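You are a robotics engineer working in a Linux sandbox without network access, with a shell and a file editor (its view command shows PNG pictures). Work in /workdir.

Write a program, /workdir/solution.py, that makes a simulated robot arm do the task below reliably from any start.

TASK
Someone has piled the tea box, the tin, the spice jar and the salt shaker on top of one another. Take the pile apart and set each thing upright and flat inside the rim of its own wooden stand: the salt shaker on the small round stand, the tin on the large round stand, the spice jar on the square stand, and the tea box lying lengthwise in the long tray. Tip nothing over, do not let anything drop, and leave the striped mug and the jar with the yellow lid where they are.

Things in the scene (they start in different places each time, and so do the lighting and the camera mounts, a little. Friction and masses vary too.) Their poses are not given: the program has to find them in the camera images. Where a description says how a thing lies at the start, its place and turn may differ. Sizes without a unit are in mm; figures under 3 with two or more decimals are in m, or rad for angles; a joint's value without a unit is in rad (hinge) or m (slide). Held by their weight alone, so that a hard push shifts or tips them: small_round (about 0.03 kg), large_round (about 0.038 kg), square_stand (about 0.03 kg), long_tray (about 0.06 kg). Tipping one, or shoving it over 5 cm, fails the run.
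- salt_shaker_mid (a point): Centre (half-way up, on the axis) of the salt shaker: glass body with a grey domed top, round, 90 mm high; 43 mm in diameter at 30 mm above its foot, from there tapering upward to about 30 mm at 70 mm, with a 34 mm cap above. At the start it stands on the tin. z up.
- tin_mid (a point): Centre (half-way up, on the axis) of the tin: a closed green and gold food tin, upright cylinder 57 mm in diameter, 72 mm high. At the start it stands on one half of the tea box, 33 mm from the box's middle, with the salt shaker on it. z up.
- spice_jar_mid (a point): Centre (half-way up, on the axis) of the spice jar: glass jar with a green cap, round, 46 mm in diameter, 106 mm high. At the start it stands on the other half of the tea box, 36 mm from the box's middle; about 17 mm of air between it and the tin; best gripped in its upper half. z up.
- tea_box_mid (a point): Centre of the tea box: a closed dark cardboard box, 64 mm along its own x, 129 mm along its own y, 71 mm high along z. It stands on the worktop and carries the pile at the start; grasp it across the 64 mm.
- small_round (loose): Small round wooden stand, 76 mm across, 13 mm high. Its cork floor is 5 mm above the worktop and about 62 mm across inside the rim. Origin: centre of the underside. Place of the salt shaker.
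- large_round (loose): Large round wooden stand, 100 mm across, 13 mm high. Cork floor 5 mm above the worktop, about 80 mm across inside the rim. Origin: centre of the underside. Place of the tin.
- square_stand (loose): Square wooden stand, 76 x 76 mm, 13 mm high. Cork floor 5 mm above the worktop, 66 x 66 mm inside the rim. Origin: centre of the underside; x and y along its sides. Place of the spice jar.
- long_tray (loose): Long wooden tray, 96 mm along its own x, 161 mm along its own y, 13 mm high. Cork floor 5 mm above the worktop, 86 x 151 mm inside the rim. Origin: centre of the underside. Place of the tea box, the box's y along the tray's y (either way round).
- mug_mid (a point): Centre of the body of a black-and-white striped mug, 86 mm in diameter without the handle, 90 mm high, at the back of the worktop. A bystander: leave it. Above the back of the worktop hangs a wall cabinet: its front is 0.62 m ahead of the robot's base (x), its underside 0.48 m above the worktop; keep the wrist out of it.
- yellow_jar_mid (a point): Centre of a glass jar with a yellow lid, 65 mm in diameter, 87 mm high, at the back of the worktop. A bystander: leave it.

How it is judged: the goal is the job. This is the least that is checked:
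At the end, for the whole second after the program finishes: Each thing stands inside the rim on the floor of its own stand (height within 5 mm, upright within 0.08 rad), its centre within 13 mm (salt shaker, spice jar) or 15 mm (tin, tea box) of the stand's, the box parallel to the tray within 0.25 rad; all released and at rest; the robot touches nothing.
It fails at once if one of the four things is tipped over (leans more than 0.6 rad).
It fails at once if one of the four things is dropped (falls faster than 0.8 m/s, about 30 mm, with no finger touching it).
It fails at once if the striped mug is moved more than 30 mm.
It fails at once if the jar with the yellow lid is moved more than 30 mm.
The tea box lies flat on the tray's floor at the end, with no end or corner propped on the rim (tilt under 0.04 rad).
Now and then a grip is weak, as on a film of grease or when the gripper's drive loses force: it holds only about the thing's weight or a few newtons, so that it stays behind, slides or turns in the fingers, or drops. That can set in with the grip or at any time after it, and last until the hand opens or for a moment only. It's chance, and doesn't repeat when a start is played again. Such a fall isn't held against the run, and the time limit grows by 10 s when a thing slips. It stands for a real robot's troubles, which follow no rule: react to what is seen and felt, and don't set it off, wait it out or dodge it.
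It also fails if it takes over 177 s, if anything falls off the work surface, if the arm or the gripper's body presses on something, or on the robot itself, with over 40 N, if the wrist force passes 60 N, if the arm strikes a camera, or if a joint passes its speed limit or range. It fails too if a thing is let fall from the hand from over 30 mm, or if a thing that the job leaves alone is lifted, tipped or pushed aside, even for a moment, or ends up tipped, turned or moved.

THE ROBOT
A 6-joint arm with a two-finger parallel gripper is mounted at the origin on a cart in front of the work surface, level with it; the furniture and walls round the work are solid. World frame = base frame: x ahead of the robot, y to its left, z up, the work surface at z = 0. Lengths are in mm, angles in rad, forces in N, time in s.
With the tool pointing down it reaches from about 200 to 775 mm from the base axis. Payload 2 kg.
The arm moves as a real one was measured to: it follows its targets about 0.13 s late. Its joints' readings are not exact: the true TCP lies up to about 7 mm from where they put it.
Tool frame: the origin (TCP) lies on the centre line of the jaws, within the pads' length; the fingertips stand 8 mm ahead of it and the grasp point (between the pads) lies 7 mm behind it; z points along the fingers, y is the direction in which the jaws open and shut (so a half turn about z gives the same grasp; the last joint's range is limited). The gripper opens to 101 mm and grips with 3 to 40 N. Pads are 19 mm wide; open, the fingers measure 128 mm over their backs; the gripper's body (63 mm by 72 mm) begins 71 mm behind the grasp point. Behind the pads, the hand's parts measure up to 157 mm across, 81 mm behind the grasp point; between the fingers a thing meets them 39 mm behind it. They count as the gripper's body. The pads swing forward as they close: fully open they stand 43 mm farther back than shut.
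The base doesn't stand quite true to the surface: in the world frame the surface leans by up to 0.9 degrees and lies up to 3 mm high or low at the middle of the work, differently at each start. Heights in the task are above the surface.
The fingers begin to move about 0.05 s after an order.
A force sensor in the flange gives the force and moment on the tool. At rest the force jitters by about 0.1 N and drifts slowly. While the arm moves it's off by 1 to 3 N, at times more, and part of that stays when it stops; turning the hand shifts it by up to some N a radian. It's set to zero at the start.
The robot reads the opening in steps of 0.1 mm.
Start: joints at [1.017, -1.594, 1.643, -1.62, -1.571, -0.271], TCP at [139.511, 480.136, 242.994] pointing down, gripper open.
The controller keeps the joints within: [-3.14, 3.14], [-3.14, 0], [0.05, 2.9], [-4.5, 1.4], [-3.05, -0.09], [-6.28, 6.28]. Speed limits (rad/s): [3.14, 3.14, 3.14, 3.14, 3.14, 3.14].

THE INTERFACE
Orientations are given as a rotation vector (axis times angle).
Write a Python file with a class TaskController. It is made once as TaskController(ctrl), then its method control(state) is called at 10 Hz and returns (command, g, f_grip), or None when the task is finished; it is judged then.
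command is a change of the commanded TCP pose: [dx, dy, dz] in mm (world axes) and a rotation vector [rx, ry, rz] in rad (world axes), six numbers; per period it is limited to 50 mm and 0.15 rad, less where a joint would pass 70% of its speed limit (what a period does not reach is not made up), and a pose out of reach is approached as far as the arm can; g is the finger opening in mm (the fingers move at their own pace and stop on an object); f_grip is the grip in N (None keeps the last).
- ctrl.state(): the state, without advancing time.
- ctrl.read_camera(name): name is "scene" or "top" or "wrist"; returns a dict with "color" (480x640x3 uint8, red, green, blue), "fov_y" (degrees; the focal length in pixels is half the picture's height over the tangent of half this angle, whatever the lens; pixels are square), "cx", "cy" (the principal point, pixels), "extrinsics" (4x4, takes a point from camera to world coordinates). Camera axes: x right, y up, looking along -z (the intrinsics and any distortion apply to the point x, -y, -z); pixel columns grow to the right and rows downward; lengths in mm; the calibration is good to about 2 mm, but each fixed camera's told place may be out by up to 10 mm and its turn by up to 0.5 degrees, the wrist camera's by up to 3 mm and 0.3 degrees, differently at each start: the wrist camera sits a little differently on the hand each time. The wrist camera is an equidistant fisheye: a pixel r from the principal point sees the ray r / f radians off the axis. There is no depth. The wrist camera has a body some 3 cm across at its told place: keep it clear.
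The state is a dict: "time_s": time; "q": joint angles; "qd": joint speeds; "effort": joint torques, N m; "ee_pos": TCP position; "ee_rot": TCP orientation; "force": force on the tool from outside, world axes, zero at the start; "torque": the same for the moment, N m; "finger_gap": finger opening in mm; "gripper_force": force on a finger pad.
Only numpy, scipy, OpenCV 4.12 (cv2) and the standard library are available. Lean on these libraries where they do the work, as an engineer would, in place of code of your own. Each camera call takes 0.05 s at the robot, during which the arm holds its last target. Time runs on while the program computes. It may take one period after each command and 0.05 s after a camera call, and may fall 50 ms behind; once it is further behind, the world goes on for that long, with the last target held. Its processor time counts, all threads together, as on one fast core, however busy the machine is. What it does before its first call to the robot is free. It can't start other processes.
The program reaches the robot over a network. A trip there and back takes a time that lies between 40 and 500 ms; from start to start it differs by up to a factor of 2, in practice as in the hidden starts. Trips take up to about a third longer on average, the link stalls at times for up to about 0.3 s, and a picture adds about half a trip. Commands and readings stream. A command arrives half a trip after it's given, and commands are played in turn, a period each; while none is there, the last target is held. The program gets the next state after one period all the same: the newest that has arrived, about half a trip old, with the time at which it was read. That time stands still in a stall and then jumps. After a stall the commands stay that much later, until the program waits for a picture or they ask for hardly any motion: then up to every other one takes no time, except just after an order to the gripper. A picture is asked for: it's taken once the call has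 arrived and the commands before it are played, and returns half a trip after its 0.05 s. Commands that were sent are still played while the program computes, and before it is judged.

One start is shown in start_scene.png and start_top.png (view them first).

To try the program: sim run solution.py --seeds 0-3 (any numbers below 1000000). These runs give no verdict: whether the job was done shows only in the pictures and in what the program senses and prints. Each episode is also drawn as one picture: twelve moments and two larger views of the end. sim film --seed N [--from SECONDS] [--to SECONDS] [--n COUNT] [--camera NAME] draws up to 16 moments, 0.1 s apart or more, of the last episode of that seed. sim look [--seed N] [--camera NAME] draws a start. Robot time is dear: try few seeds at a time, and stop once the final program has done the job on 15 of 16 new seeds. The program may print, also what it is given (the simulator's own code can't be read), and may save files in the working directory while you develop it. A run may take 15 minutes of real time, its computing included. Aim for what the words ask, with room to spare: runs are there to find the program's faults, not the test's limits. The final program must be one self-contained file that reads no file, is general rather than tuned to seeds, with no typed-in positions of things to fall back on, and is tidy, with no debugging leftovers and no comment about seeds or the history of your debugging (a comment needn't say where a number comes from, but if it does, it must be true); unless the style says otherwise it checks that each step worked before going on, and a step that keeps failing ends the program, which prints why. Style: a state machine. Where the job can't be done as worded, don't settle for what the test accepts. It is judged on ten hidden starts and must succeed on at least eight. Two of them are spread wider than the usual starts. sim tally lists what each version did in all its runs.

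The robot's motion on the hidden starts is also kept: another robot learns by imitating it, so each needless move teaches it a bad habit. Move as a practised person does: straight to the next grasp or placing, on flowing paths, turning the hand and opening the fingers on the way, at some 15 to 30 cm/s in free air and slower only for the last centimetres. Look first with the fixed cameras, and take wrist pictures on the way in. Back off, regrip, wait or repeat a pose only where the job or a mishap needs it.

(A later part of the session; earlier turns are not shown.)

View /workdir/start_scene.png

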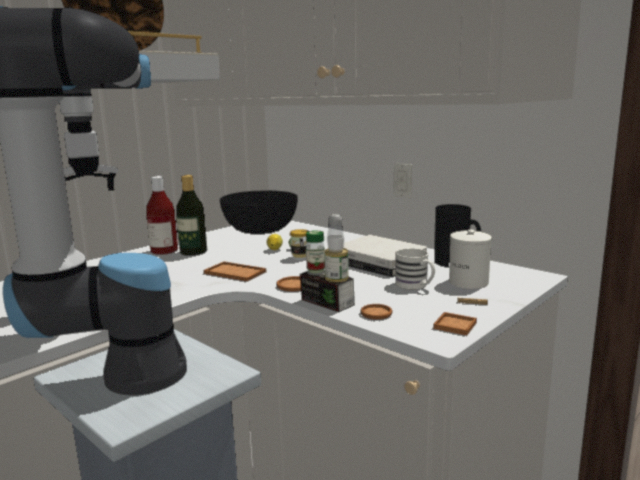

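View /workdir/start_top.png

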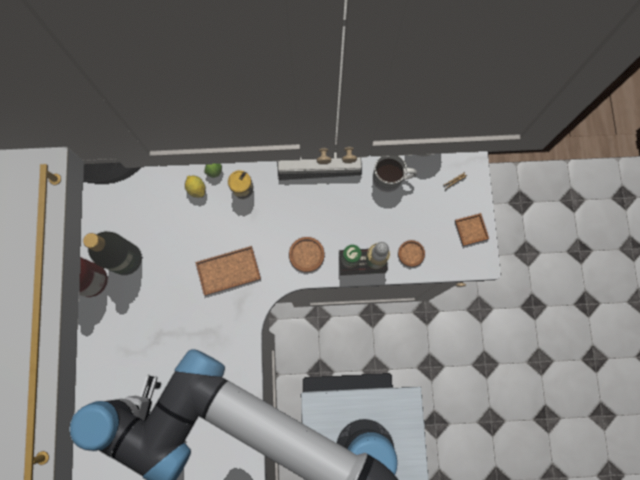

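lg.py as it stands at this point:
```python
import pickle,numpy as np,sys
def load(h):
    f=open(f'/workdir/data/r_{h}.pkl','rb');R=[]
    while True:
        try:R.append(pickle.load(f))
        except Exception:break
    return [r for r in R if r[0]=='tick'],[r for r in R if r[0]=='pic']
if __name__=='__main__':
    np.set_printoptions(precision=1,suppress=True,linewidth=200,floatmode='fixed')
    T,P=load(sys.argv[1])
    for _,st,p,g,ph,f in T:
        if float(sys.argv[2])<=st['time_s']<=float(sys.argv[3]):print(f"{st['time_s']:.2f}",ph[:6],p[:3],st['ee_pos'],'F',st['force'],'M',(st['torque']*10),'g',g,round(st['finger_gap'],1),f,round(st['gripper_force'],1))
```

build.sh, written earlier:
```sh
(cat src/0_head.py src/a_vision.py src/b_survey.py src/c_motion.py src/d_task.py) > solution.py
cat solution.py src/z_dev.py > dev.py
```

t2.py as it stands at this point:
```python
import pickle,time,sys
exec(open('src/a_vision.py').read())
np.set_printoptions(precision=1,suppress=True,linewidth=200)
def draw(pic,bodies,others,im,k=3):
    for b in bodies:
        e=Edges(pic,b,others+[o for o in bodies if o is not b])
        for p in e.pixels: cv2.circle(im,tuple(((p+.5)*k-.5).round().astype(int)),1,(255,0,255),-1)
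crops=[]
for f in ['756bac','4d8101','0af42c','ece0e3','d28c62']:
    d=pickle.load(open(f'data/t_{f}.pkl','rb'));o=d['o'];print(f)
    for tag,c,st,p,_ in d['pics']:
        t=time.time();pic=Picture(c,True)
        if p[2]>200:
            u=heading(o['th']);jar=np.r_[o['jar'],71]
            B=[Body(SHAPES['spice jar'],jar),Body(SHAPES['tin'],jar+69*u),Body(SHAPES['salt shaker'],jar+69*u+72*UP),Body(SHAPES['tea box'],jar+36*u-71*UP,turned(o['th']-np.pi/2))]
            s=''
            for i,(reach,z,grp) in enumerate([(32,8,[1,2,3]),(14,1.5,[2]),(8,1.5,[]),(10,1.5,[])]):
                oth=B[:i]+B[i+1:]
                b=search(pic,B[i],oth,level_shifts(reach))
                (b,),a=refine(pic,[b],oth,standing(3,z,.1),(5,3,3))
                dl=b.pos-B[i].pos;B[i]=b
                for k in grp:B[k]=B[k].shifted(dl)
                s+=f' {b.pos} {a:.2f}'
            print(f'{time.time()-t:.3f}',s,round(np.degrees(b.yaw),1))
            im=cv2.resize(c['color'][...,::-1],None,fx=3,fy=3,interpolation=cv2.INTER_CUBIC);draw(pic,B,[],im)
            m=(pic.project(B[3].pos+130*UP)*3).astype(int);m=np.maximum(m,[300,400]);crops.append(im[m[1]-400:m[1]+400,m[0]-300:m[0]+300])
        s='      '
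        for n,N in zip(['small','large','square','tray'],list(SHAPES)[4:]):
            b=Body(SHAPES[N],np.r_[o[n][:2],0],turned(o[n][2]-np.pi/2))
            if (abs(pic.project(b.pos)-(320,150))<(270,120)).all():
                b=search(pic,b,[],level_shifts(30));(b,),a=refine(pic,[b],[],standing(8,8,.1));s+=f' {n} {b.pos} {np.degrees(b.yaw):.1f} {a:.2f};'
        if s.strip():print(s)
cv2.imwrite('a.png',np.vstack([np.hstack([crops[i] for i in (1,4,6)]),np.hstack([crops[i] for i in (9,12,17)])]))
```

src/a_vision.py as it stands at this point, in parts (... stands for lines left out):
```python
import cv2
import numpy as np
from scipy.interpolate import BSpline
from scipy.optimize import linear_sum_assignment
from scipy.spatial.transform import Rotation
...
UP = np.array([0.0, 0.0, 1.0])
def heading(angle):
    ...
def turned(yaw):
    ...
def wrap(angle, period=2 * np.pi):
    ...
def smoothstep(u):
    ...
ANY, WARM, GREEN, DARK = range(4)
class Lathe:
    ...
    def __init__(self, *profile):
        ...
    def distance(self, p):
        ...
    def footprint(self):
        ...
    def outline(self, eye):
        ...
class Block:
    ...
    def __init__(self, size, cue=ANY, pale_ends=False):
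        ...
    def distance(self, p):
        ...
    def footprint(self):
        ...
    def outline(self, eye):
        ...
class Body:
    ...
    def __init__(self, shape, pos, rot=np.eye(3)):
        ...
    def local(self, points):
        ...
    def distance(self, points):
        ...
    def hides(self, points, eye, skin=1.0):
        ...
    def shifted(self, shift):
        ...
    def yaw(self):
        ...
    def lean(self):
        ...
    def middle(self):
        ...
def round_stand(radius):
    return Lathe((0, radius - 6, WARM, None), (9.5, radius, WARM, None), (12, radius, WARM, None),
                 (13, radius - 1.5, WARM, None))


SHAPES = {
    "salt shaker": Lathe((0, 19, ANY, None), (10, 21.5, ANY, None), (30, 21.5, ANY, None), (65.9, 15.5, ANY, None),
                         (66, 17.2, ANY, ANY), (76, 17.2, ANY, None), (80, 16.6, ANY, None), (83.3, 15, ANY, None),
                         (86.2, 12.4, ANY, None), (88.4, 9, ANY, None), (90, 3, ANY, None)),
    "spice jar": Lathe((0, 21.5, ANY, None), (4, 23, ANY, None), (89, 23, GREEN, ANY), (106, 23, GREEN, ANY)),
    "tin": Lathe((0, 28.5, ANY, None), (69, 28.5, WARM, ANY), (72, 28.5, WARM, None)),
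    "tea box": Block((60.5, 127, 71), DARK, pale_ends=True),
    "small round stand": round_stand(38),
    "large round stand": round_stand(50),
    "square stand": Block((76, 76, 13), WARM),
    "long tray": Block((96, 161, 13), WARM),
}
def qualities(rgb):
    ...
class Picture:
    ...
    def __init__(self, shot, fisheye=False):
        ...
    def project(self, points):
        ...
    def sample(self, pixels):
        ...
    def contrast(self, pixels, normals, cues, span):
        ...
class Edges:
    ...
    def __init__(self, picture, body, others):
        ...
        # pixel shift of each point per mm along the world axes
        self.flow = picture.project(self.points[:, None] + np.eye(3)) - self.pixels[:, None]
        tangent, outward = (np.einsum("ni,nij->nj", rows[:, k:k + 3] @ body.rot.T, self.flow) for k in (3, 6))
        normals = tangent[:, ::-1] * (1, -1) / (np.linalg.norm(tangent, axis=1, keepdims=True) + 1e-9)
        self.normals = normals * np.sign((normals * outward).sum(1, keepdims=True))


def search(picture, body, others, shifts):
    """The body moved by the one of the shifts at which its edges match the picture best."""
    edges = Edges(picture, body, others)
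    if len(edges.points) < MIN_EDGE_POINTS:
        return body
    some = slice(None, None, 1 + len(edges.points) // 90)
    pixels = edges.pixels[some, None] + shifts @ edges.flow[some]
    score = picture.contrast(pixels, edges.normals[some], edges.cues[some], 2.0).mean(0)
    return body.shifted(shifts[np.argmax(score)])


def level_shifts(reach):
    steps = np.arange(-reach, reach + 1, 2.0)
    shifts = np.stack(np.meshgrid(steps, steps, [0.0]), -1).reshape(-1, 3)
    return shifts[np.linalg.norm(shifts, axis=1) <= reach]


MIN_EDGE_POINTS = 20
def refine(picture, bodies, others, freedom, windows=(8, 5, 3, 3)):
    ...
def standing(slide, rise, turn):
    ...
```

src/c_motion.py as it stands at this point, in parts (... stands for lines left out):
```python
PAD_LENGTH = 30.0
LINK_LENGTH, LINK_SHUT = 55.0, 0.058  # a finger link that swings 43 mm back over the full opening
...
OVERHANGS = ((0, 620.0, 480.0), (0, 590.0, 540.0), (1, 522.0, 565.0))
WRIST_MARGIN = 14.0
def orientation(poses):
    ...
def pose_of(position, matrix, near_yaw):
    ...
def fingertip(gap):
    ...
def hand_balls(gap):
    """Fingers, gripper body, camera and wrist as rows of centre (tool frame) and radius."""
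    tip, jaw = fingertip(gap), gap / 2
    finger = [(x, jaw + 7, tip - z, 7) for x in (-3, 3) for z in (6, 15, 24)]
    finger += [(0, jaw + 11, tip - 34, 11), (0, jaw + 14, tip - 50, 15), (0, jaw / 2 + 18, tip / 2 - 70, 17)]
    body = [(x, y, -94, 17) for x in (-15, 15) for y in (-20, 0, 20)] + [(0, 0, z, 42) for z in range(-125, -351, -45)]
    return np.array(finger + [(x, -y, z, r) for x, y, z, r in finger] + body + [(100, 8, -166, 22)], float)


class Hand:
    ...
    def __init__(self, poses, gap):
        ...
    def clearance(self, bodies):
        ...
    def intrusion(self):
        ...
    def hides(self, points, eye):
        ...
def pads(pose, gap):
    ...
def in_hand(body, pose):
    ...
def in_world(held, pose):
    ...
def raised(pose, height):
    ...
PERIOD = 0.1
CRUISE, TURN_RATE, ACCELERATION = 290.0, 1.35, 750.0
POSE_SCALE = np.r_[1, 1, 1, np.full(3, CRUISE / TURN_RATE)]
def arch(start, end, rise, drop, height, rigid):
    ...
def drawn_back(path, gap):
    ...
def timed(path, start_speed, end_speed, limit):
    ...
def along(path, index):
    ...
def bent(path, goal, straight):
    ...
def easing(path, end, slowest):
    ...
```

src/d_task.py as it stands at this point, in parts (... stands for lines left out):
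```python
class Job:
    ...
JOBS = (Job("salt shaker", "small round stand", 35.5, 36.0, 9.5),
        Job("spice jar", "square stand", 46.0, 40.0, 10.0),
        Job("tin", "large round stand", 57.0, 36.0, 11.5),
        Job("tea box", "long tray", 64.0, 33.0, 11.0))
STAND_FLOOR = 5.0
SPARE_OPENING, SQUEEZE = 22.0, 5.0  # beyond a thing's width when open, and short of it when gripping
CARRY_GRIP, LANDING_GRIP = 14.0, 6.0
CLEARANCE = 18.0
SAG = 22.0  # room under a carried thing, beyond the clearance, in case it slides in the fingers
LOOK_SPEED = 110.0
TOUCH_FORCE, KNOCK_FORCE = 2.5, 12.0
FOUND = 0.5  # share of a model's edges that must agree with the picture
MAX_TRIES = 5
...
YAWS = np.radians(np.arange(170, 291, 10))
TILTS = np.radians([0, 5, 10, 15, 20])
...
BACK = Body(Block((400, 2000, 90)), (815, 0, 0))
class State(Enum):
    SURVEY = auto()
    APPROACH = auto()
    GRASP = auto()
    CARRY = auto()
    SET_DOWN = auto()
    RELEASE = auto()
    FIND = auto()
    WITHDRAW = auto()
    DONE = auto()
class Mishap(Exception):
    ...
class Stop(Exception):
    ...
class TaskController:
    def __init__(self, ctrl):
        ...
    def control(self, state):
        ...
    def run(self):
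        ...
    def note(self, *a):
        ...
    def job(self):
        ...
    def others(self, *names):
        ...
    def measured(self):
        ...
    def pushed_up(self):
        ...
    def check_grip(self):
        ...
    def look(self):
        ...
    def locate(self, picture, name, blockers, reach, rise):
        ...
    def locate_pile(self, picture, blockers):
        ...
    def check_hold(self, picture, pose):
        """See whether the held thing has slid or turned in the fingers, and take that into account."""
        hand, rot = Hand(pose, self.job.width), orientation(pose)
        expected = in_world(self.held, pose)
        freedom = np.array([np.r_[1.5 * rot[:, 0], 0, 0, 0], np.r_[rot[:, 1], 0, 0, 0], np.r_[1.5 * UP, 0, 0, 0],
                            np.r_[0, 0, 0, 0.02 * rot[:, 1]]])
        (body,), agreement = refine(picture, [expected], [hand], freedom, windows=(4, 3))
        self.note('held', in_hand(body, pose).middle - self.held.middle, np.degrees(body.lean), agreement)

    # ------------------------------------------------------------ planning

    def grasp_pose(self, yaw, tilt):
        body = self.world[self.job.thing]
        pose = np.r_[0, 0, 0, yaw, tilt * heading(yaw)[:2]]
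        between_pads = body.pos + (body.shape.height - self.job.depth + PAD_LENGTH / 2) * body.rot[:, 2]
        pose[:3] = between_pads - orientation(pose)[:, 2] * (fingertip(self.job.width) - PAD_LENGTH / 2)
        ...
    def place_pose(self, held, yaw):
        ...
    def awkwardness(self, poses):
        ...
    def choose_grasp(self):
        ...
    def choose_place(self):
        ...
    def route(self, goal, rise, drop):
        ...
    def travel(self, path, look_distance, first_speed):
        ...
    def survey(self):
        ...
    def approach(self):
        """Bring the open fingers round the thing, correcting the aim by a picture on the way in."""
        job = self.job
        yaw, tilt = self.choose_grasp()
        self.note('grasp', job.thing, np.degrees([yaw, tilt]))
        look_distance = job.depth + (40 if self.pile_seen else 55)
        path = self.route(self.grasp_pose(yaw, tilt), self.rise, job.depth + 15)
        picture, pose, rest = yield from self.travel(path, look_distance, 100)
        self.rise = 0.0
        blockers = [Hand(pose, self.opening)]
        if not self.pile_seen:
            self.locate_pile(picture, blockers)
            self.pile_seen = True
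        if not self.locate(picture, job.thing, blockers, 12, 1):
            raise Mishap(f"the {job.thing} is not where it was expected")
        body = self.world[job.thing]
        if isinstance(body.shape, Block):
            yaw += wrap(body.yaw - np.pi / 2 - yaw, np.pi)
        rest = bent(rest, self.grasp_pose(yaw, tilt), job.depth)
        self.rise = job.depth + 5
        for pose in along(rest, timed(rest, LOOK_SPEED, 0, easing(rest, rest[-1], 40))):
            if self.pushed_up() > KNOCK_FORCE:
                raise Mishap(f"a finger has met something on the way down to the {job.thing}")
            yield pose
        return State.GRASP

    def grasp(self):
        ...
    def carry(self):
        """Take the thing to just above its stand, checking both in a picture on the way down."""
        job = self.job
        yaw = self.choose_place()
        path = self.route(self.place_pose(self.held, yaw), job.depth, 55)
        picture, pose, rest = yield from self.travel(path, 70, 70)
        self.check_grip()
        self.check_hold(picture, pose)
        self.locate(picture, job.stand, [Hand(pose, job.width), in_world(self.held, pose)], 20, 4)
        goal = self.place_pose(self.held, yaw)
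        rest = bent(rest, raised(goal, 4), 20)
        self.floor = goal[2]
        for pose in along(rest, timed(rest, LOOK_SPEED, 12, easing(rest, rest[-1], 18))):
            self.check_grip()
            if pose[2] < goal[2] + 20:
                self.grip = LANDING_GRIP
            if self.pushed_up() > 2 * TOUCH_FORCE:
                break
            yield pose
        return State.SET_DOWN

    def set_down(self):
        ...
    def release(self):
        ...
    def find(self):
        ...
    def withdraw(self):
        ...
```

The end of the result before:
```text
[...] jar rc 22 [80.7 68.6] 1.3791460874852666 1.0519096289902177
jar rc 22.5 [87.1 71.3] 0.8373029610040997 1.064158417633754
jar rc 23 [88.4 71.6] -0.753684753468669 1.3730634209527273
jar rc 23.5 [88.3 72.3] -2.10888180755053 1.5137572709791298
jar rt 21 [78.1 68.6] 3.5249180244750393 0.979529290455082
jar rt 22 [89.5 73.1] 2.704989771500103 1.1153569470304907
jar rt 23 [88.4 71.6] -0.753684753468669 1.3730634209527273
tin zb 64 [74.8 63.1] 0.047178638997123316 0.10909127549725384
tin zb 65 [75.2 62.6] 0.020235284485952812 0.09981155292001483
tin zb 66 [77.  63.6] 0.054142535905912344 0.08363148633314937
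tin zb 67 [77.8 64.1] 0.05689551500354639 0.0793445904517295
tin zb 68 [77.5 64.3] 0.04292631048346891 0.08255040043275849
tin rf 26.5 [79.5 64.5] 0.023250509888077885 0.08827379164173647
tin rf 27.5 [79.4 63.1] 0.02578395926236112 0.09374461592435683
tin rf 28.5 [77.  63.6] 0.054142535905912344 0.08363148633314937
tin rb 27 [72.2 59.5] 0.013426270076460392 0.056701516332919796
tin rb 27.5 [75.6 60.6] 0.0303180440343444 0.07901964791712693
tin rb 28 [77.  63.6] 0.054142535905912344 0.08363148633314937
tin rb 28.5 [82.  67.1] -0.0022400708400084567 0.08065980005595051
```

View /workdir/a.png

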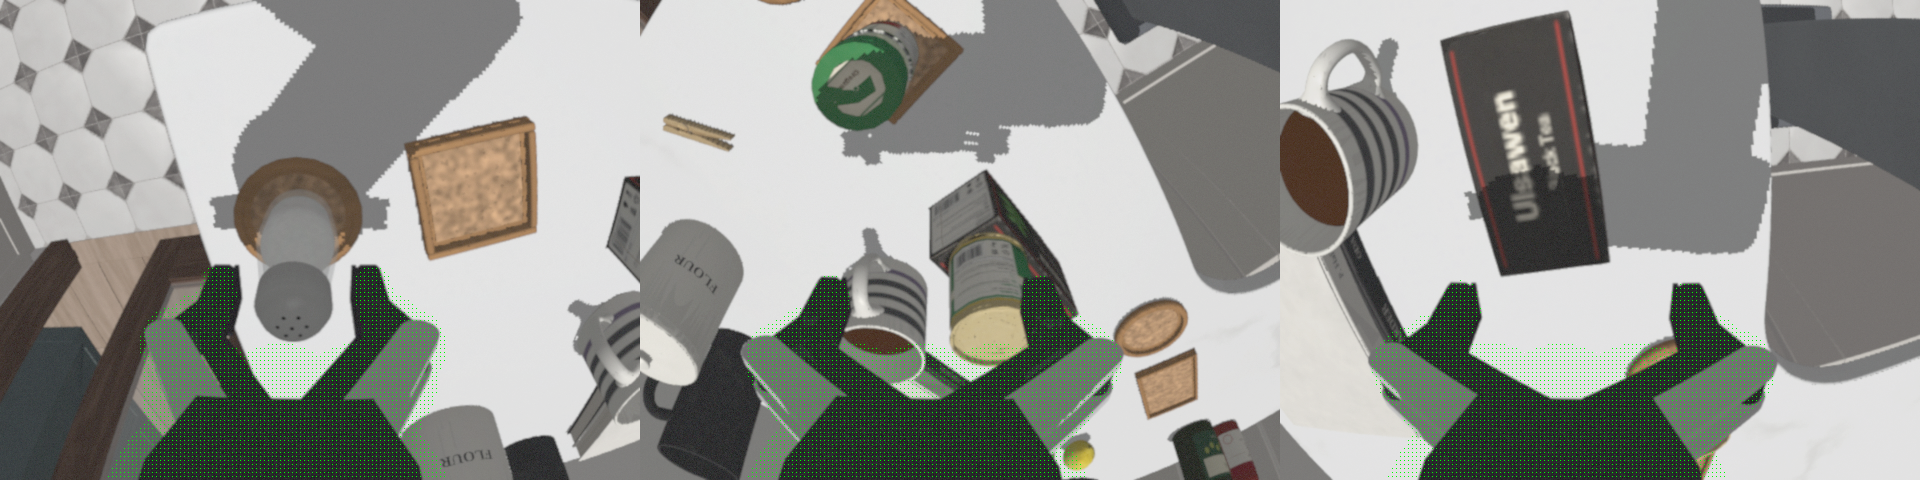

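```bash
cd /workdir; python3 - <<'E'
s=open('src/a_vision.py').read()
a=s.index('    "spice jar": Lathe');b=s.index('    "tea box": Block')
s=s[:a]+'''    "spice jar": Lathe((0, 21, ANY, None), (4, 23, ANY, None), (86.5, 23, GREEN, GREEN), (104.5, 23, GREEN, None),
                       (106, 22.5, GREEN, ANY)),
    "tin": Lathe((0, 27, ANY, None), (3, 28.5, ANY, None), (66.5, 28.5, WARM, WARM), (72, 28.5, WARM, ANY)),
'''+s[b:]
a=s.index('def search(');b=s.index('def level_shifts')
s=s[:a]+'''def search(picture, body, others, shifts, turns=np.eye(3)[None], pivot=np.zeros(3)):
    """The body after that one of the shifts, and turns about pivot, with which its edges match the picture best."""
    edges = Edges(picture, body, others)
    if len(edges.points) < MIN_EDGE_POINTS:
        return body
    some = slice(None, None, 1 + len(edges.points) // 90)
    points = pivot + np.einsum("tij,nj->nti", turns, edges.points[some] - pivot)
    pixels = picture.project((points[:, :, None] + shifts).reshape(len(points), -1, 3).astype(np.float32))
    score = picture.contrast(pixels, edges.normals[some], edges.cues[some], 2.0).mean(0)
    turn, shift = divmod(np.argmax(score), len(shifts))
    return Body(body.shape, pivot + turns[turn] @ (body.pos - pivot) + shifts[shift], turns[turn] @ body.rot)


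'''+s[b:]
s=s.replace("np.arange(-reach, reach + 1, 2.0)","np.arange(-reach, reach + 0.1, 1.0 if reach < 15 else 2.0)")
open('src/a_vision.py','w').write(s)
s=open('src/c_motion.py').read()
s=s.replace("body = [(x, y, -94, 17) for x in (-15, 15) for y in (-20, 0, 20)] + [(0, 0, z, 42) for z in range(-125, -351, -45)]","body = [(0, y, -110, 20) for y in (-18, 0, 18)] + [(0, 0, z, 42) for z in range(-150, -351, -40)]")
open('src/c_motion.py','w').write(s)
s=open('src/d_task.py').read()
a=s.index('        freedom = np.array([np.r_[1.5');b=s.index('    # ------------------------------------------------------------ planning')
s=s[:a]+'''        freedom = np.array([np.r_[2 * rot[:, 0], 0, 0, 0], np.r_[rot[:, 1], 0, 0, 0], np.r_[2 * UP, 0, 0, 0],
                            np.r_[0, 0, 0, 0.03 * rot[:, 1]]])
        between_pads = pose[:3] + rot[:, 2] * (fingertip(self.job.width) - PAD_LENGTH / 2)
        shifts = np.array([x * rot[:, 0] - z * UP for x in np.arange(-6, 7, 2) for z in np.arange(-2, 31, 2)])
        turns = Rotation.from_rotvec(np.outer(np.radians(np.arange(-27, 28, 4.5)), rot[:, 1])).as_matrix()
        moved = search(picture, expected, [hand], shifts, turns, between_pads)
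        (moved,), if_moved = refine(picture, [moved], [hand], freedom, windows=(4, 3))
        (same,), if_not = refine(picture, [expected], [hand], freedom * [[1], [1], [0.3], [0.2]], windows=(5, 3))
        self.note('held same', in_hand(same, pose).middle - self.held.middle, np.degrees(same.lean), if_not,
                  'moved', in_hand(moved, pose).middle - self.held.middle, np.degrees(moved.lean), if_moved)
        if if_moved > max(if_not + 0.12, FOUND):
            self.held = in_hand(moved, pose)
            self.note('ADOPTED')

'''+s[b:]
s=s.replace("look_distance = job.depth + (40 if self.pile_seen else 55)","look_distance = job.depth + (35 if self.pile_seen else 50)")
s=s.replace("self.rise, job.depth + 15)","self.rise, look_distance)")
s=s.replace("job.depth, 55)","job.depth, 60)").replace("self.travel(path, 70, 70)","self.travel(path, 65, 70)")
s=s.replace("self.locate(picture, job.thing, blockers, 12, 1)","self.locate(picture, job.thing, blockers, 9, 1)")
open('src/d_task.py','w').write(s)
E
cat > src/y_drop.py <<'E'


_Dev = TaskController
class TaskController(_Dev):
    """Test harness: lets the fingers give way by 1.5 mm at a chosen moment of a carry."""
    def __init__(s, c):
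        super().__init__(c); s.n = 0; s.done = set(); s.left = 0
    def control(s, st):
        r = super().control(st)
        if r is None: return r
        s.n = s.n + 1 if s.phase is State.CARRY else 0
        if s.todo and s.job.thing in DROP and s.job.thing not in s.done and s.n == DROP[s.job.thing]:
            s.done.add(s.job.thing); s.left = 4; s.g = st['finger_gap'] + 4; s.note('FORCED DROP')
        if s.left:
            s.left -= 1; return r[0], s.g, r[2]
        return r
E
cat > drop.sh <<'E'
sh build.sh; (cat dev.py; echo "DROP=$1"; cat src/y_drop.py) > drop.py; sim run drop.py --seeds $2
E
sh drop.sh "{'salt shaker':11}" 2,4; sh drop.sh "{'spice jar':11}" 5,6;  sh drop.sh "{'tin':11}" 7,8
```

```text
seed 2: ran (10.02 s)
  peaks (forces smoothed over 0.04 s; joint_speed as a share of its limit): {'wrist_N': 5.14, 'joint_speed': 0.4}
  printed:
    log 0a0a9a
    0.0 eye [ 0.7 -0.5  0.6] 0.69
    0.5 grasp salt shaker [170.  10.]
    0.5 route -9.63 297.08 [ 0.  14.1]
    3.6 locate spice jar [565.7 -35.3  67.7] moved [-6.3 -5.3 -3.3] 0.0 0.86
    3.6 locate tin [562.1  34.7  67.7] moved [3.7 1.4 0. ] 0.0 0.75
    3.6 locate tea box [566.5   0.2  -3.3] moved [ 4.6 -0.3 -0. ] 2.84 0.83
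    3.6 locate salt shaker [558.7  31.  139.8] moved [-3.4 -3.8  0.1] 0.0 0.81
    4.7 gap 35.68 12.33 5.22
    4.7 route -2.62 243.9 [0. 0.]
    5.7 FORCED DROP
    6.3 held same [ 0.4 -0.1  0. ] 0.03 0.05 moved [18.3 -0.1 27.1] 17.8 0.24
    6.3 locate small round stand [482.  158.3  -2.3] moved [-0.4  2.3  1. ] 90.0 0.75
    CARRY: the salt shaker has slipped from the fingers.
    6.6 lost at [484.5 156.5 106.2]
    6.8 route -73.8 260.01 [0. 0.]
    Stopped: lost.
    cpu [ 16.   18.   21.6  47.2  96.6 144.9]
seed 4: ran (10.52 s)
  peaks (forces smoothed over 0.04 s; joint_speed as a share of its limit): {'wrist_N': 5.08, 'joint_speed': 0.42}
  printed:
    log 6c4c9d
    0.0 eye [-1.4 -0.2 -0.2] 0.73
    0.5 grasp salt shaker [170.   5.]
    0.5 route -9.65 296.96 [ 0.  14.1]
    3.6 locate spice jar [530.1  59.5  71.2] moved [14.1 -2.5  0.2] 0.0 0.89
    3.6 locate tin [550.7  -7.3  71.1] moved [-0.7 -1.1 -0.1] 0.0 0.76
    3.6 locate tea box [540.5  25.3   0.2] moved [-0.8  0.   0. ] -160.5 0.98
    3.6 locate salt shaker [554.7  -7.5 143.2] moved [ 4.  -0.2  0.1] 0.0 0.85
    4.9 gap 35.8 12.31 4.48
    4.9 route -3.0 246.14 [0. 0.]
    5.9 FORCED DROP
    CARRY: the salt shaker has slipped from the fingers.
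    7.1 lost at [ 480.  -325.6  128.1]
    7.3 route -126.95 260.21 [0. 0.]
    Stopped: lost.
    cpu [ 10.5  10.8  18.1  19.4 116.9 125. ]
seed 2 drawn, picture: /workdir/pics/film_48_2.png
seed 4 drawn, picture: /workdir/pics/film_48_4.png
2 run
seed 5: ran (17.42 s)
  peaks (forces smoothed over 0.04 s; joint_speed as a share of its limit): {'wrist_N': 16.31, 'joint_speed': 0.46}
  printed:
    log 6bf8ae
    0.0 eye [-3.2 -0.8  0.4] 0.73
    0.6 grasp salt shaker [170.  10.]
    0.6 route -9.63 297.08 [ 0.  14.1]
    4.1 locate spice jar [574.9 -20.   66.9] moved [10.9 -0.  -4.1] 0.0 0.8
    4.1 locate tin [579.3 -88.6  66.9] moved [-2.8  0.  -0. ] 0.0 0.82
    4.1 locate tea box [579.  -53.6  -4.1] moved [0.4 2.2 0. ] -175.58 0.92
    4.1 locate salt shaker [575.4 -89.5 138.8] moved [-3.9 -0.9 -0.1] 0.0 0.77
    5.2 gap 35.68 12.36 5.2
    5.2 route -3.0 282.26 [0. 0.]
    7.2 held same [-1.  -0.3 -0.1] 0.03 0.76 moved [-2.4 -0.5 -1.2] 4.35 0.83
    7.2 locate small round stand [557.8 135.8  -3.1] moved [-5.6  0.8  1. ] 90.0 1.0
    8.3 touch 2.01 0.5 10.42
    8.5 locate small round stand [557.7 134.8  -2.8] moved [-0.1 -1.   0.3] 90.0 0.95
    8.5 locate salt shaker [559.6 134.6   3.9] moved [ 1.5 -1.1 -0. ] -0.01 0.76
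    8.5 placed off [ 2.  -0.1  6.7]
    8.5 grasp spice jar [240.  15.]
    8.5 route -4.36 219.02 [0. 0.]
    10.9 locate spice jar [571.7 -18.6  67.1] moved [-3.1  1.4  0.2] 0.0 0.87
    12.0 gap 45.94 13.98 3.7
    12.0 route -3.0 261.57 [0. 0.]
    13.0 FORCED DROP
    CARRY: the spice jar has slipped from the fingers.
    13.8 lost at [ 553.1 -194.8  135.4]
    14.0 route -46.6 260.87 [0. 0.]
    Stopped: lost.
    cpu [ 24.8  29.   61.7  69.4 104.5 126.9]
seed 6: ran (18.68 s)
  peaks (forces smoothed over 0.04 s; joint_speed as a share of its limit): {'wrist_N': 10.23, 'joint_speed': 0.38}
  printed:
    log 321ede
    0.0 eye [-1.7 -1.1  0. ] 0.48
    0.4 grasp salt shaker [170.  10.]
    0.4 route -9.63 297.08 [ 0.  14.1]
    3.1 locate spice jar [577.3 435.7  77.3] moved [7.3 1.7 6.3] 0.0 0.94
    3.1 locate tin [570.4 366.5  77.2] moved [ 0.3 -0.6 -0. ] 0.0 0.81
    3.1 locate tea box [573.3 401.2   6.3] moved [-0.2  1.3  0. ] 175.71 0.96
    3.1 locate salt shaker [569.5 364.8 149.2] moved [-0.9 -1.7 -0. ] 0.0 0.84
    4.2 gap 34.54 12.62 4.1
    4.2 route -3.0 252.26 [0. 0.]
    7.0 held same [-0.5 -0.4 -0.2] 0.09 0.88 moved [-1.7 -0.4 -1.5] 3.9 0.82
    7.0 locate small round stand [ 534.1 -186.2    4.4] moved [-9.5  2.1 -1.9] 90.0 1.0
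    8.3 touch 0.22 -1.0 5.03
    8.5 locate small round stand [ 534.6 -186.8    4.5] moved [ 0.5 -0.6  0. ] 90.0 1.0
    8.5 locate salt shaker [ 534.3 -186.2   10.2] moved [ 0.2 -0.1  0.5] 0.0 0.79
    8.5 placed off [-0.3  0.6  5.7]
    8.5 grasp spice jar [230.  15.]
    8.5 route -9.01 228.89 [0. 0.]
    11.9 locate spice jar [575.4 437.6  77.8] moved [-1.9  1.9  0.5] 0.0 0.78
    13.1 gap 46.06 14.39 2.36
    13.1 route -3.0 271.95 [0. 0.]
    14.1 FORCED DROP
    CARRY: the spice jar has slipped from the fingers.
    15.2 lost at [566.6 248.8 145.3]
    15.4 route -52.4 261.45 [0. 0.]
    Stopped: lost.
    cpu [ 22.8  22.8  56.9  59.5 117.6 136.1]
seed 5 drawn, picture: /workdir/pics/film_50_5.png
seed 6 drawn, picture: /workdir/pics/film_50_6.png
2 run
seed 7: ran (22.97 s)
  peaks (forces smoothed over 0.04 s; joint_speed as a share of its limit): {'wrist_N': 18.31, 'joint_speed': 0.45}
  printed:
    log 29e838
    0.0 eye [-1.4  0.6  0.5] 0.58
    0.5 grasp salt shaker [170.   0.]
    0.5 route -9.68 296.92 [ 0.  14.1]
    3.8 locate spice jar [469.2  20.5  68.6] moved [ 3.2 -1.5 -2.4] 0.0 0.91
    3.8 locate tin [468.8 -49.   68.6] moved [-4.  -0.6 -0. ] 0.0 0.85
    3.8 locate tea box [474.1 -14.1  -2.4] moved [3.  1.4 0. ] 177.97 0.85
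    3.8 locate salt shaker [467.5 -51.1 140.5] moved [-1.2 -2.1 -0.1] 0.0 0.83
    4.9 gap 35.11 12.1 6.61
    4.9 route -1.81 283.77 [0. 0.]
    6.7 held same [-0.9 -0.5 -0.1] 0.06 0.82 moved [-1.9 -0.6 -1.3] 3.86 0.88
    6.7 locate small round stand [509.7 116.   -0.9] moved [-4.7  0.   1.6] 90.0 1.0
    7.9 touch 1.63 -0.5 5.92
    8.0 locate small round stand [509.4 115.4  -0.3] moved [-0.3 -0.6  0.5] 90.0 0.97
    8.0 locate salt shaker [510.1 115.1   6. ] moved [ 0.4 -0.8  0.3] -0.0 0.84
    8.0 placed off [ 0.7 -0.3  6.4]
    8.0 grasp spice jar [240.   0.]
    8.0 route -5.53 217.22 [0. 0.]
    10.2 locate spice jar [466.4  22.1  69. ] moved [-2.7  1.6  0.4] 0.0 0.87
    11.6 gap 45.94 13.84 4.83
    11.6 route -3.0 262.78 [0. 0.]
    13.7 held same [-0.1 -0.5 -0.4] 0.15 0.75 moved [ 0.7 -0.3 -3.2] 0.45 0.91
    13.7 ADOPTED
    13.7 locate square stand [ 508.1 -161.8   -1.4] moved [-7.5  0.2  1. ] 4.16 1.0
    14.8 touch 1.71 -0.5 3.97
    15.0 locate square stand [ 508.1 -162.2   -1.1] moved [ 0.  -0.4  0.4] 3.95 0.98
    15.0 locate spice jar [ 508.3 -162.3    5.4] moved [ 0.3 -0.6  0.1] -0.0 0.85
    15.0 placed off [ 0.1 -0.1  6.4]
    15.0 grasp tin [240.   0.]
    15.0 route -3.29 180.87 [0. 0.]
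    16.7 locate tin [468.8 -46.   69. ] moved [0.  3.1 0.5] 0.0 0.74
    17.7 gap 56.89 13.95 4.25
    17.7 route -3.0 199.96 [0. 0.]
    18.7 FORCED DROP
    CARRY: the tin has slipped from the fingers.
    19.6 lost at [ 500.5 -287.3  102.9]
    19.9 route -66.86 260.0 [0. 0.]
    Stopped: lost.
    cpu [ 53.1  58.8  66.   71.4 117.9 128.5]
seed 8: ran (30.34 s)
  peaks (forces smoothed over 0.04 s; joint_speed as a share of its limit): {'wrist_N': 12.91, 'joint_speed': 0.39}
  printed:
    log bdd59e
    0.0 eye [-0.9  1.   0.4] 0.46
    0.6 grasp salt shaker [170.   5.]
    0.6 route -9.65 296.96 [ 0.  14.1]
    3.4 locate spice jar [532.1 421.6  70.2] moved [ 6.1  5.6 -0.8] 0.0 0.85
    3.4 locate tin [553.  355.8  70.1] moved [ 3.1  0.8 -0.1] 0.0 0.91
    3.4 locate tea box [545.5 389.6  -0.8] moved [4.2 2.8 0. ] -162.72 0.95
    3.4 locate salt shaker [552.9 355.9 142.2] moved [-0.1  0.1  0. ] 0.0 0.83
    4.6 gap 35.57 12.27 5.05
    4.6 route -3.0 245.12 [0. 0.]
    7.9 held same [ 0.2 -0.4 -0.2] 0.05 0.81 moved [-0.5 -0.3 -2. ] 3.71 0.87
    7.9 locate small round stand [ 562.8 -339.9    0.5] moved [-4.5 -1.8  1.3] 90.0 1.0
    9.3 touch 0.06 -1.5 4.04
    9.5 locate small round stand [ 563.5 -339.7    0.9] moved [0.7 0.2 0.4] 90.0 0.97
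    9.5 locate salt shaker [ 562.6 -339.9    6.3] moved [-0.3 -0.1  0.7] 0.0 0.79
    9.5 placed off [-0.9 -0.2  5.4]
    9.5 grasp spice jar [250.   5.]
    9.5 route -9.06 221.46 [0. 0.]
    13.8 locate spice jar [528.4 424.4  70.8] moved [-3.7  2.8  0.6] 0.0 0.85
    15.0 gap 45.94 14.74 2.51
    15.0 route -0.36 264.48 [0. 0.]
    18.4 held same [ 0.6 -0.7 -0.3] 0.06 0.69 moved [ 2.8  0.  -3.3] 0.11 0.78
    18.4 locate square stand [ 567.5 -204.1   -0.3] moved [-4.8 -1.   0.5] 92.81 1.0
    19.7 touch 0.26 -1.5 6.1
    19.9 locate square stand [ 567.8 -203.1    0.3] moved [0.2 1.  0.5] 92.98 1.0
    19.9 locate spice jar [ 568.3 -205.     6.1] moved [ 0.6 -0.9  1.1] 0.0 0.68
    19.9 placed off [ 0.5 -1.9  5.8]
    19.9 grasp tin [240.   5.]
    19.9 route -3.0 184.85 [0. 0.]
    23.2 locate tin [552.  359.   70.8] moved [-1.   3.2  0.7] 0.0 0.74
    24.3 gap 56.89 15.43 3.91
    24.3 route -3.0 152.27 [0. 0.]
    25.3 FORCED DROP
    25.8 held same [ 2.2 -0.3 -0.2] 0.01 0.55 moved [ 4.  -0.1  4.1] 0.65 0.76
    25.8 ADOPTED
    25.8 locate large round stand [535.1 214.9  -0.9] moved [-4.7 -0.7 -0.1] 90.0 1.0
    SET_DOWN: the tin has slipped from the fingers.
    26.5 lost at [537.6 219.4  57.8]
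    26.7 route -20.8 260.27 [0. 0.]
    Stopped: lost.
    cpu [ 52.9  54.7  58.3  70.1 105.1 112.6]
seed 7 drawn, picture: /workdir/pics/film_52_7.png
seed 8 drawn, picture: /workdir/pics/film_52_8.png
2 run
```

```bash
cd /workdir; python3 - <<'E'
import lg,cv2,numpy as np
ims=[]
for h in '0a0a9a 6c4c9d 6bf8ae 321ede 29e838 bdd59e'.split():
    T,P=lg.load(h);ims.append(P[-2][3]['color'][...,::-1])
cv2.imwrite('a.png',np.vstack([np.hstack(ims[:3]),np.hstack(ims[3:])]))
E
python3 lg.py 321ede 13.8 16.2;python3 lg.py 6bf8ae 12.8 14.2; python3 lg.py bdd59e 25.2 27
```

View /workdir/a.png

```text
13.83 CARRY [573.5 367.5 270.0] [577.6 438.4 198.0] F [-2.5 -5.1 -1.3] M [-5.2  4.3  1.9] g 41.0 46.1 14.0 14.1
13.93 CARRY [571.9 339.9 271.6] [577.3 431.0 221.8] F [-3.8 -4.0 -3.6] M [-4.1  4.3  1.9] g 41.0 46.1 14.0 14.1
14.03 CARRY [570.4 313.2 264.7] [576.6 415.7 242.5] F [-3.2 -5.2 -1.9] M [-4.5  4.2  2.1] g 41.0 46.1 14.0 14.1
14.13 CARRY [569.1 290.0 249.7] [575.4 394.1 258.1] F [-4.6 -4.2 -0.3] M [-4.9  4.1  1.8] g 41.0 46.1 14.0 14.1
14.23 CARRY [568.0 271.5 229.1] [574.1 368.7 267.4] F [-3.7 -4.8 -1.0] M [-5.2  4.1  1.6] g 41.0 46.1 14.0 14.1
14.33 CARRY [567.3 258.4 204.8] [572.6 341.9 269.3] F [-4.4 -3.8 -1.1] M [-5.5  4.0  1.5] g 41.0 46.1 14.0 14.1
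14.42 CARRY [566.9 251.4 178.9] [571.5 320.0 264.8] F [-6.0 -4.0 -0.4] M [-4.8  3.3  1.7] g 41.0 49.7 14.0 0.0
14.53 CARRY [566.7 249.2 158.2] [570.0 292.9 249.4] F [-4.0 -6.0  0.2] M [-5.5  3.5  1.6] g 41.0 50.0 14.0 0.0
14.59 CARRY [566.7 248.8 144.3] [569.3 281.5 238.5] F [-2.8 -4.9  0.8] M [-5.6  3.7  1.6] g 41.0 50.0 14.0 0.0
14.59 CARRY [566.7 248.8 136.6] [569.3 281.5 238.5] F [-2.8 -4.9  0.8] M [-5.6  3.7  1.6] g 41.0 50.0 14.0 0.0
15.16 FIND [566.7 248.7 136.6] [566.6 248.8 145.3] F [-3.0 -4.3 -0.4] M [-4.9  3.6  1.5] g 68.0 41.0 14.0 0.0
15.25 FIND [566.7 248.7 136.6] [566.8 248.8 142.9] F [-3.2 -4.4  0.1] M [-4.6  3.5  1.4] g 68.0 41.0 14.0 0.0
15.36 FIND [566.7 248.7 140.3] [566.7 248.7 138.2] F [-3.7 -4.7 -0.4] M [-4.9  4.0  1.7] g 68.0 49.2 14.0 0.0
15.46 FIND [566.7 248.7 151.5] [566.6 248.7 136.9] F [-3.6 -4.7 -0.2] M [-4.8  3.7  1.5] g 68.0 61.9 14.0 0.0
15.56 FIND [566.7 248.7 164.5] [566.6 248.7 137.6] F [-3.6 -4.5 -0.6] M [-4.8  3.7  1.5] g 68.0 67.9 14.0 0.0
15.66 FIND [566.6 248.7 171.6] [566.6 248.7 142.4] F [-3.5 -4.1 -1.0] M [-4.9  3.8  1.7] g 68.0 67.9 14.0 0.0
15.76 FIND [562.6 248.7 178.9] [566.7 248.7 151.8] F [-3.6 -5.1 -1.9] M [-5.1  3.6  1.7] g 68.0 67.9 14.0 0.0
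15.86 FIND [554.5 248.7 188.9] [566.8 248.8 162.5] F [-3.1 -5.7 -1.2] M [-5.1  3.3  1.5] g 68.0 67.9 14.0 0.0
15.95 FIND [548.0 248.8 206.6] [566.0 248.7 170.1] F [-4.2 -5.2 -0.8] M [-5.3  3.1  1.7] g 68.0 67.9 14.0 0.0
16.06 FIND [541.8 248.8 228.9] [561.7 248.6 178.7] F [-4.3 -4.6 -0.6] M [-5.0  3.1  1.8] g 68.0 67.9 14.0 0.0
16.16 FIND [536.4 248.8 247.1] [555.1 248.7 189.5] F [-5.0 -5.6 -1.2] M [-4.8  3.6  1.7] g 68.0 67.9 14.0 0.0
12.81 CARRY [ 561.1 -125.6  257.9] [571.8 -35.3 227.7] F [ 1.5 -3.8 -2.0] M [-5.7  2.3 -2.4] g 41.0 45.9 14.0 14.1
12.88 CARRY [ 558.3 -150.8  244.2] [570.2 -50.4 241.7] F [ 0.4 -4.9 -2.6] M [-6.7  2.6 -2.5] g 41.0 45.9 14.0 14.1
13.01 CARRY [ 556.0 -170.6  223.3] [566.7 -81.8 256.2] F [-1.3 -5.6 -0.6] M [-6.9  2.3 -2.4] g 41.0 45.9 14.0 14.1
13.10 CARRY [ 554.4 -184.7  198.0] [ 563.8 -107.1  258.3] F [-0.1 -3.3 -2.2] M [-7.7  2.7 -2.6] g 41.0 45.9 14.0 14.1
13.21 CARRY [ 553.6 -192.2  170.7] [ 560.6 -135.9  250.2] F [-0.1 -5.2 -1.7] M [-7.4  1.7 -2.7] g 41.0 47.1 14.0 0.0
13.30 CARRY [ 553.3 -194.6  148.6] [ 558.3 -156.8  235.6] F [-0.6 -4.2 -0.4] M [-7.5  1.8 -2.5] g 41.0 49.9 14.0 0.0
13.41 CARRY [ 553.3 -195.0  133.9] [ 556.1 -175.8  211.7] F [-0.2 -5.3  0.6] M [-8.0  2.3 -2.6] g 41.0 49.9 14.0 0.0
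13.50 CARRY [ 553.3 -195.1  126.2] [ 554.8 -186.3  188.3] F [ 0.5 -6.0 -0.3] M [-8.2  2.2 -2.7] g 41.0 49.9 14.0 0.0
13.82 FIND [ 553.3 -195.1  126.2] [ 553.1 -194.8  135.4] F [ 1.0 -5.0 -1.2] M [-7.1  2.0 -2.4] g 68.0 41.0 14.0 0.0
13.93 FIND [ 553.3 -195.1  126.2] [ 553.3 -195.1  133.7] F [ 1.4 -5.4  0.9] M [-6.8  1.5 -2.8] g 68.0 41.0 14.0 0.0
14.03 FIND [ 553.3 -195.1  130.1] [ 553.3 -195.1  129.2] F [ 0.5 -5.2 -0.9] M [-7.4  2.0 -2.8] g 68.0 44.0 14.0 0.0
14.12 FIND [ 553.3 -195.1  141.6] [ 553.2 -195.0  126.9] F [-0.1 -5.0 -0.2] M [-7.0  2.2 -2.4] g 68.0 55.5 14.0 0.0
25.24 CARRY [541.1 222.9 117.1] [549.3 316.8 150.6] F [ 6.5  8.5 -2.0] M [-0.7  0.6  0.6] g 52.0 56.9 14.0 15.7
25.32 CARRY [540.6 217.9 103.7] [547.8 297.2 148.9] F [ 6.6  7.4 -1.2] M [-1.5  0.8  0.7] g 52.0 56.9 14.0 15.7
25.43 CARRY [540.6 217.1  96.0] [545.3 266.0 141.3] F [ 7.3  6.6 -2.4] M [-2.3  0.9  0.5] g 52.0 56.9 14.0 15.7
25.81 CARRY [539.2 218.1  81.9] [540.6 218.5 104.8] F [5.4 6.5 0.6] M [-1.8  0.7  0.8] g 52.0 60.9 14.0 0.0
25.94 CARRY [537.6 219.4  67.2] [540.6 217.9 103.8] F [5.6 6.8 0.8] M [-1.4  0.7  0.7] g 52.0 60.9 14.0 0.0
26.03 CARRY [537.6 219.4  57.8] [540.7 217.6 101.0] F [6.6 6.4 0.8] M [-1.4  0.4  0.6] g 52.0 60.9 6.0 0.0
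26.06 CARRY [537.6 219.4  52.1] [540.7 217.5  99.6] F [5.9 6.3 1.5] M [-1.6  0.7  0.6] g 52.0 60.9 6.0 0.0
26.23 CARRY [537.6 219.4  48.6] [539.3 218.3  81.2] F [5.6 7.0 0.5] M [-1.5  0.5  0.6] g 52.0 60.9 6.0 0.0
26.30 CARRY [537.6 219.4  46.6] [538.1 218.9  73.1] F [ 5.9  5.6 -1.2] M [-1.0  0.9  0.5] g 52.0 60.9 6.0 0.0
26.43 SET_DO [537.6 219.4  45.6] [537.8 219.4  66.0] F [6.0 7.0 0.5] M [-1.1  0.3  0.5] g 52.0 53.8 6.0 0.0
26.54 FIND [537.6 219.4  45.6] [537.6 219.4  57.8] F [4.9 7.1 0.6] M [-1.1  0.6  0.6] g 79.0 52.0 6.0 0.0
26.60 FIND [537.6 219.4  45.6] [537.6 219.4  54.4] F [ 5.5  6.2 -1.7] M [-1.3  0.6  0.6] g 79.0 52.0 6.0 0.0
26.73 FIND [537.6 219.4  49.1] [537.6 219.4  49.4] F [5.4 7.0 0.6] M [-1.3  0.6  0.7] g 79.0 52.0 6.0 0.0
26.84 FIND [537.6 219.4  59.3] [537.6 219.4  46.8] F [ 5.6  6.8 -0.0] M [-1.2  0.5  0.7] g 79.0 52.0 6.0 0.0
26.94 FIND [537.6 219.4  74.5] [537.6 219.4  45.9] F [5.2 6.5 0.6] M [-1.2  0.6  0.7] g 79.0 61.2 6.0 0.0
```

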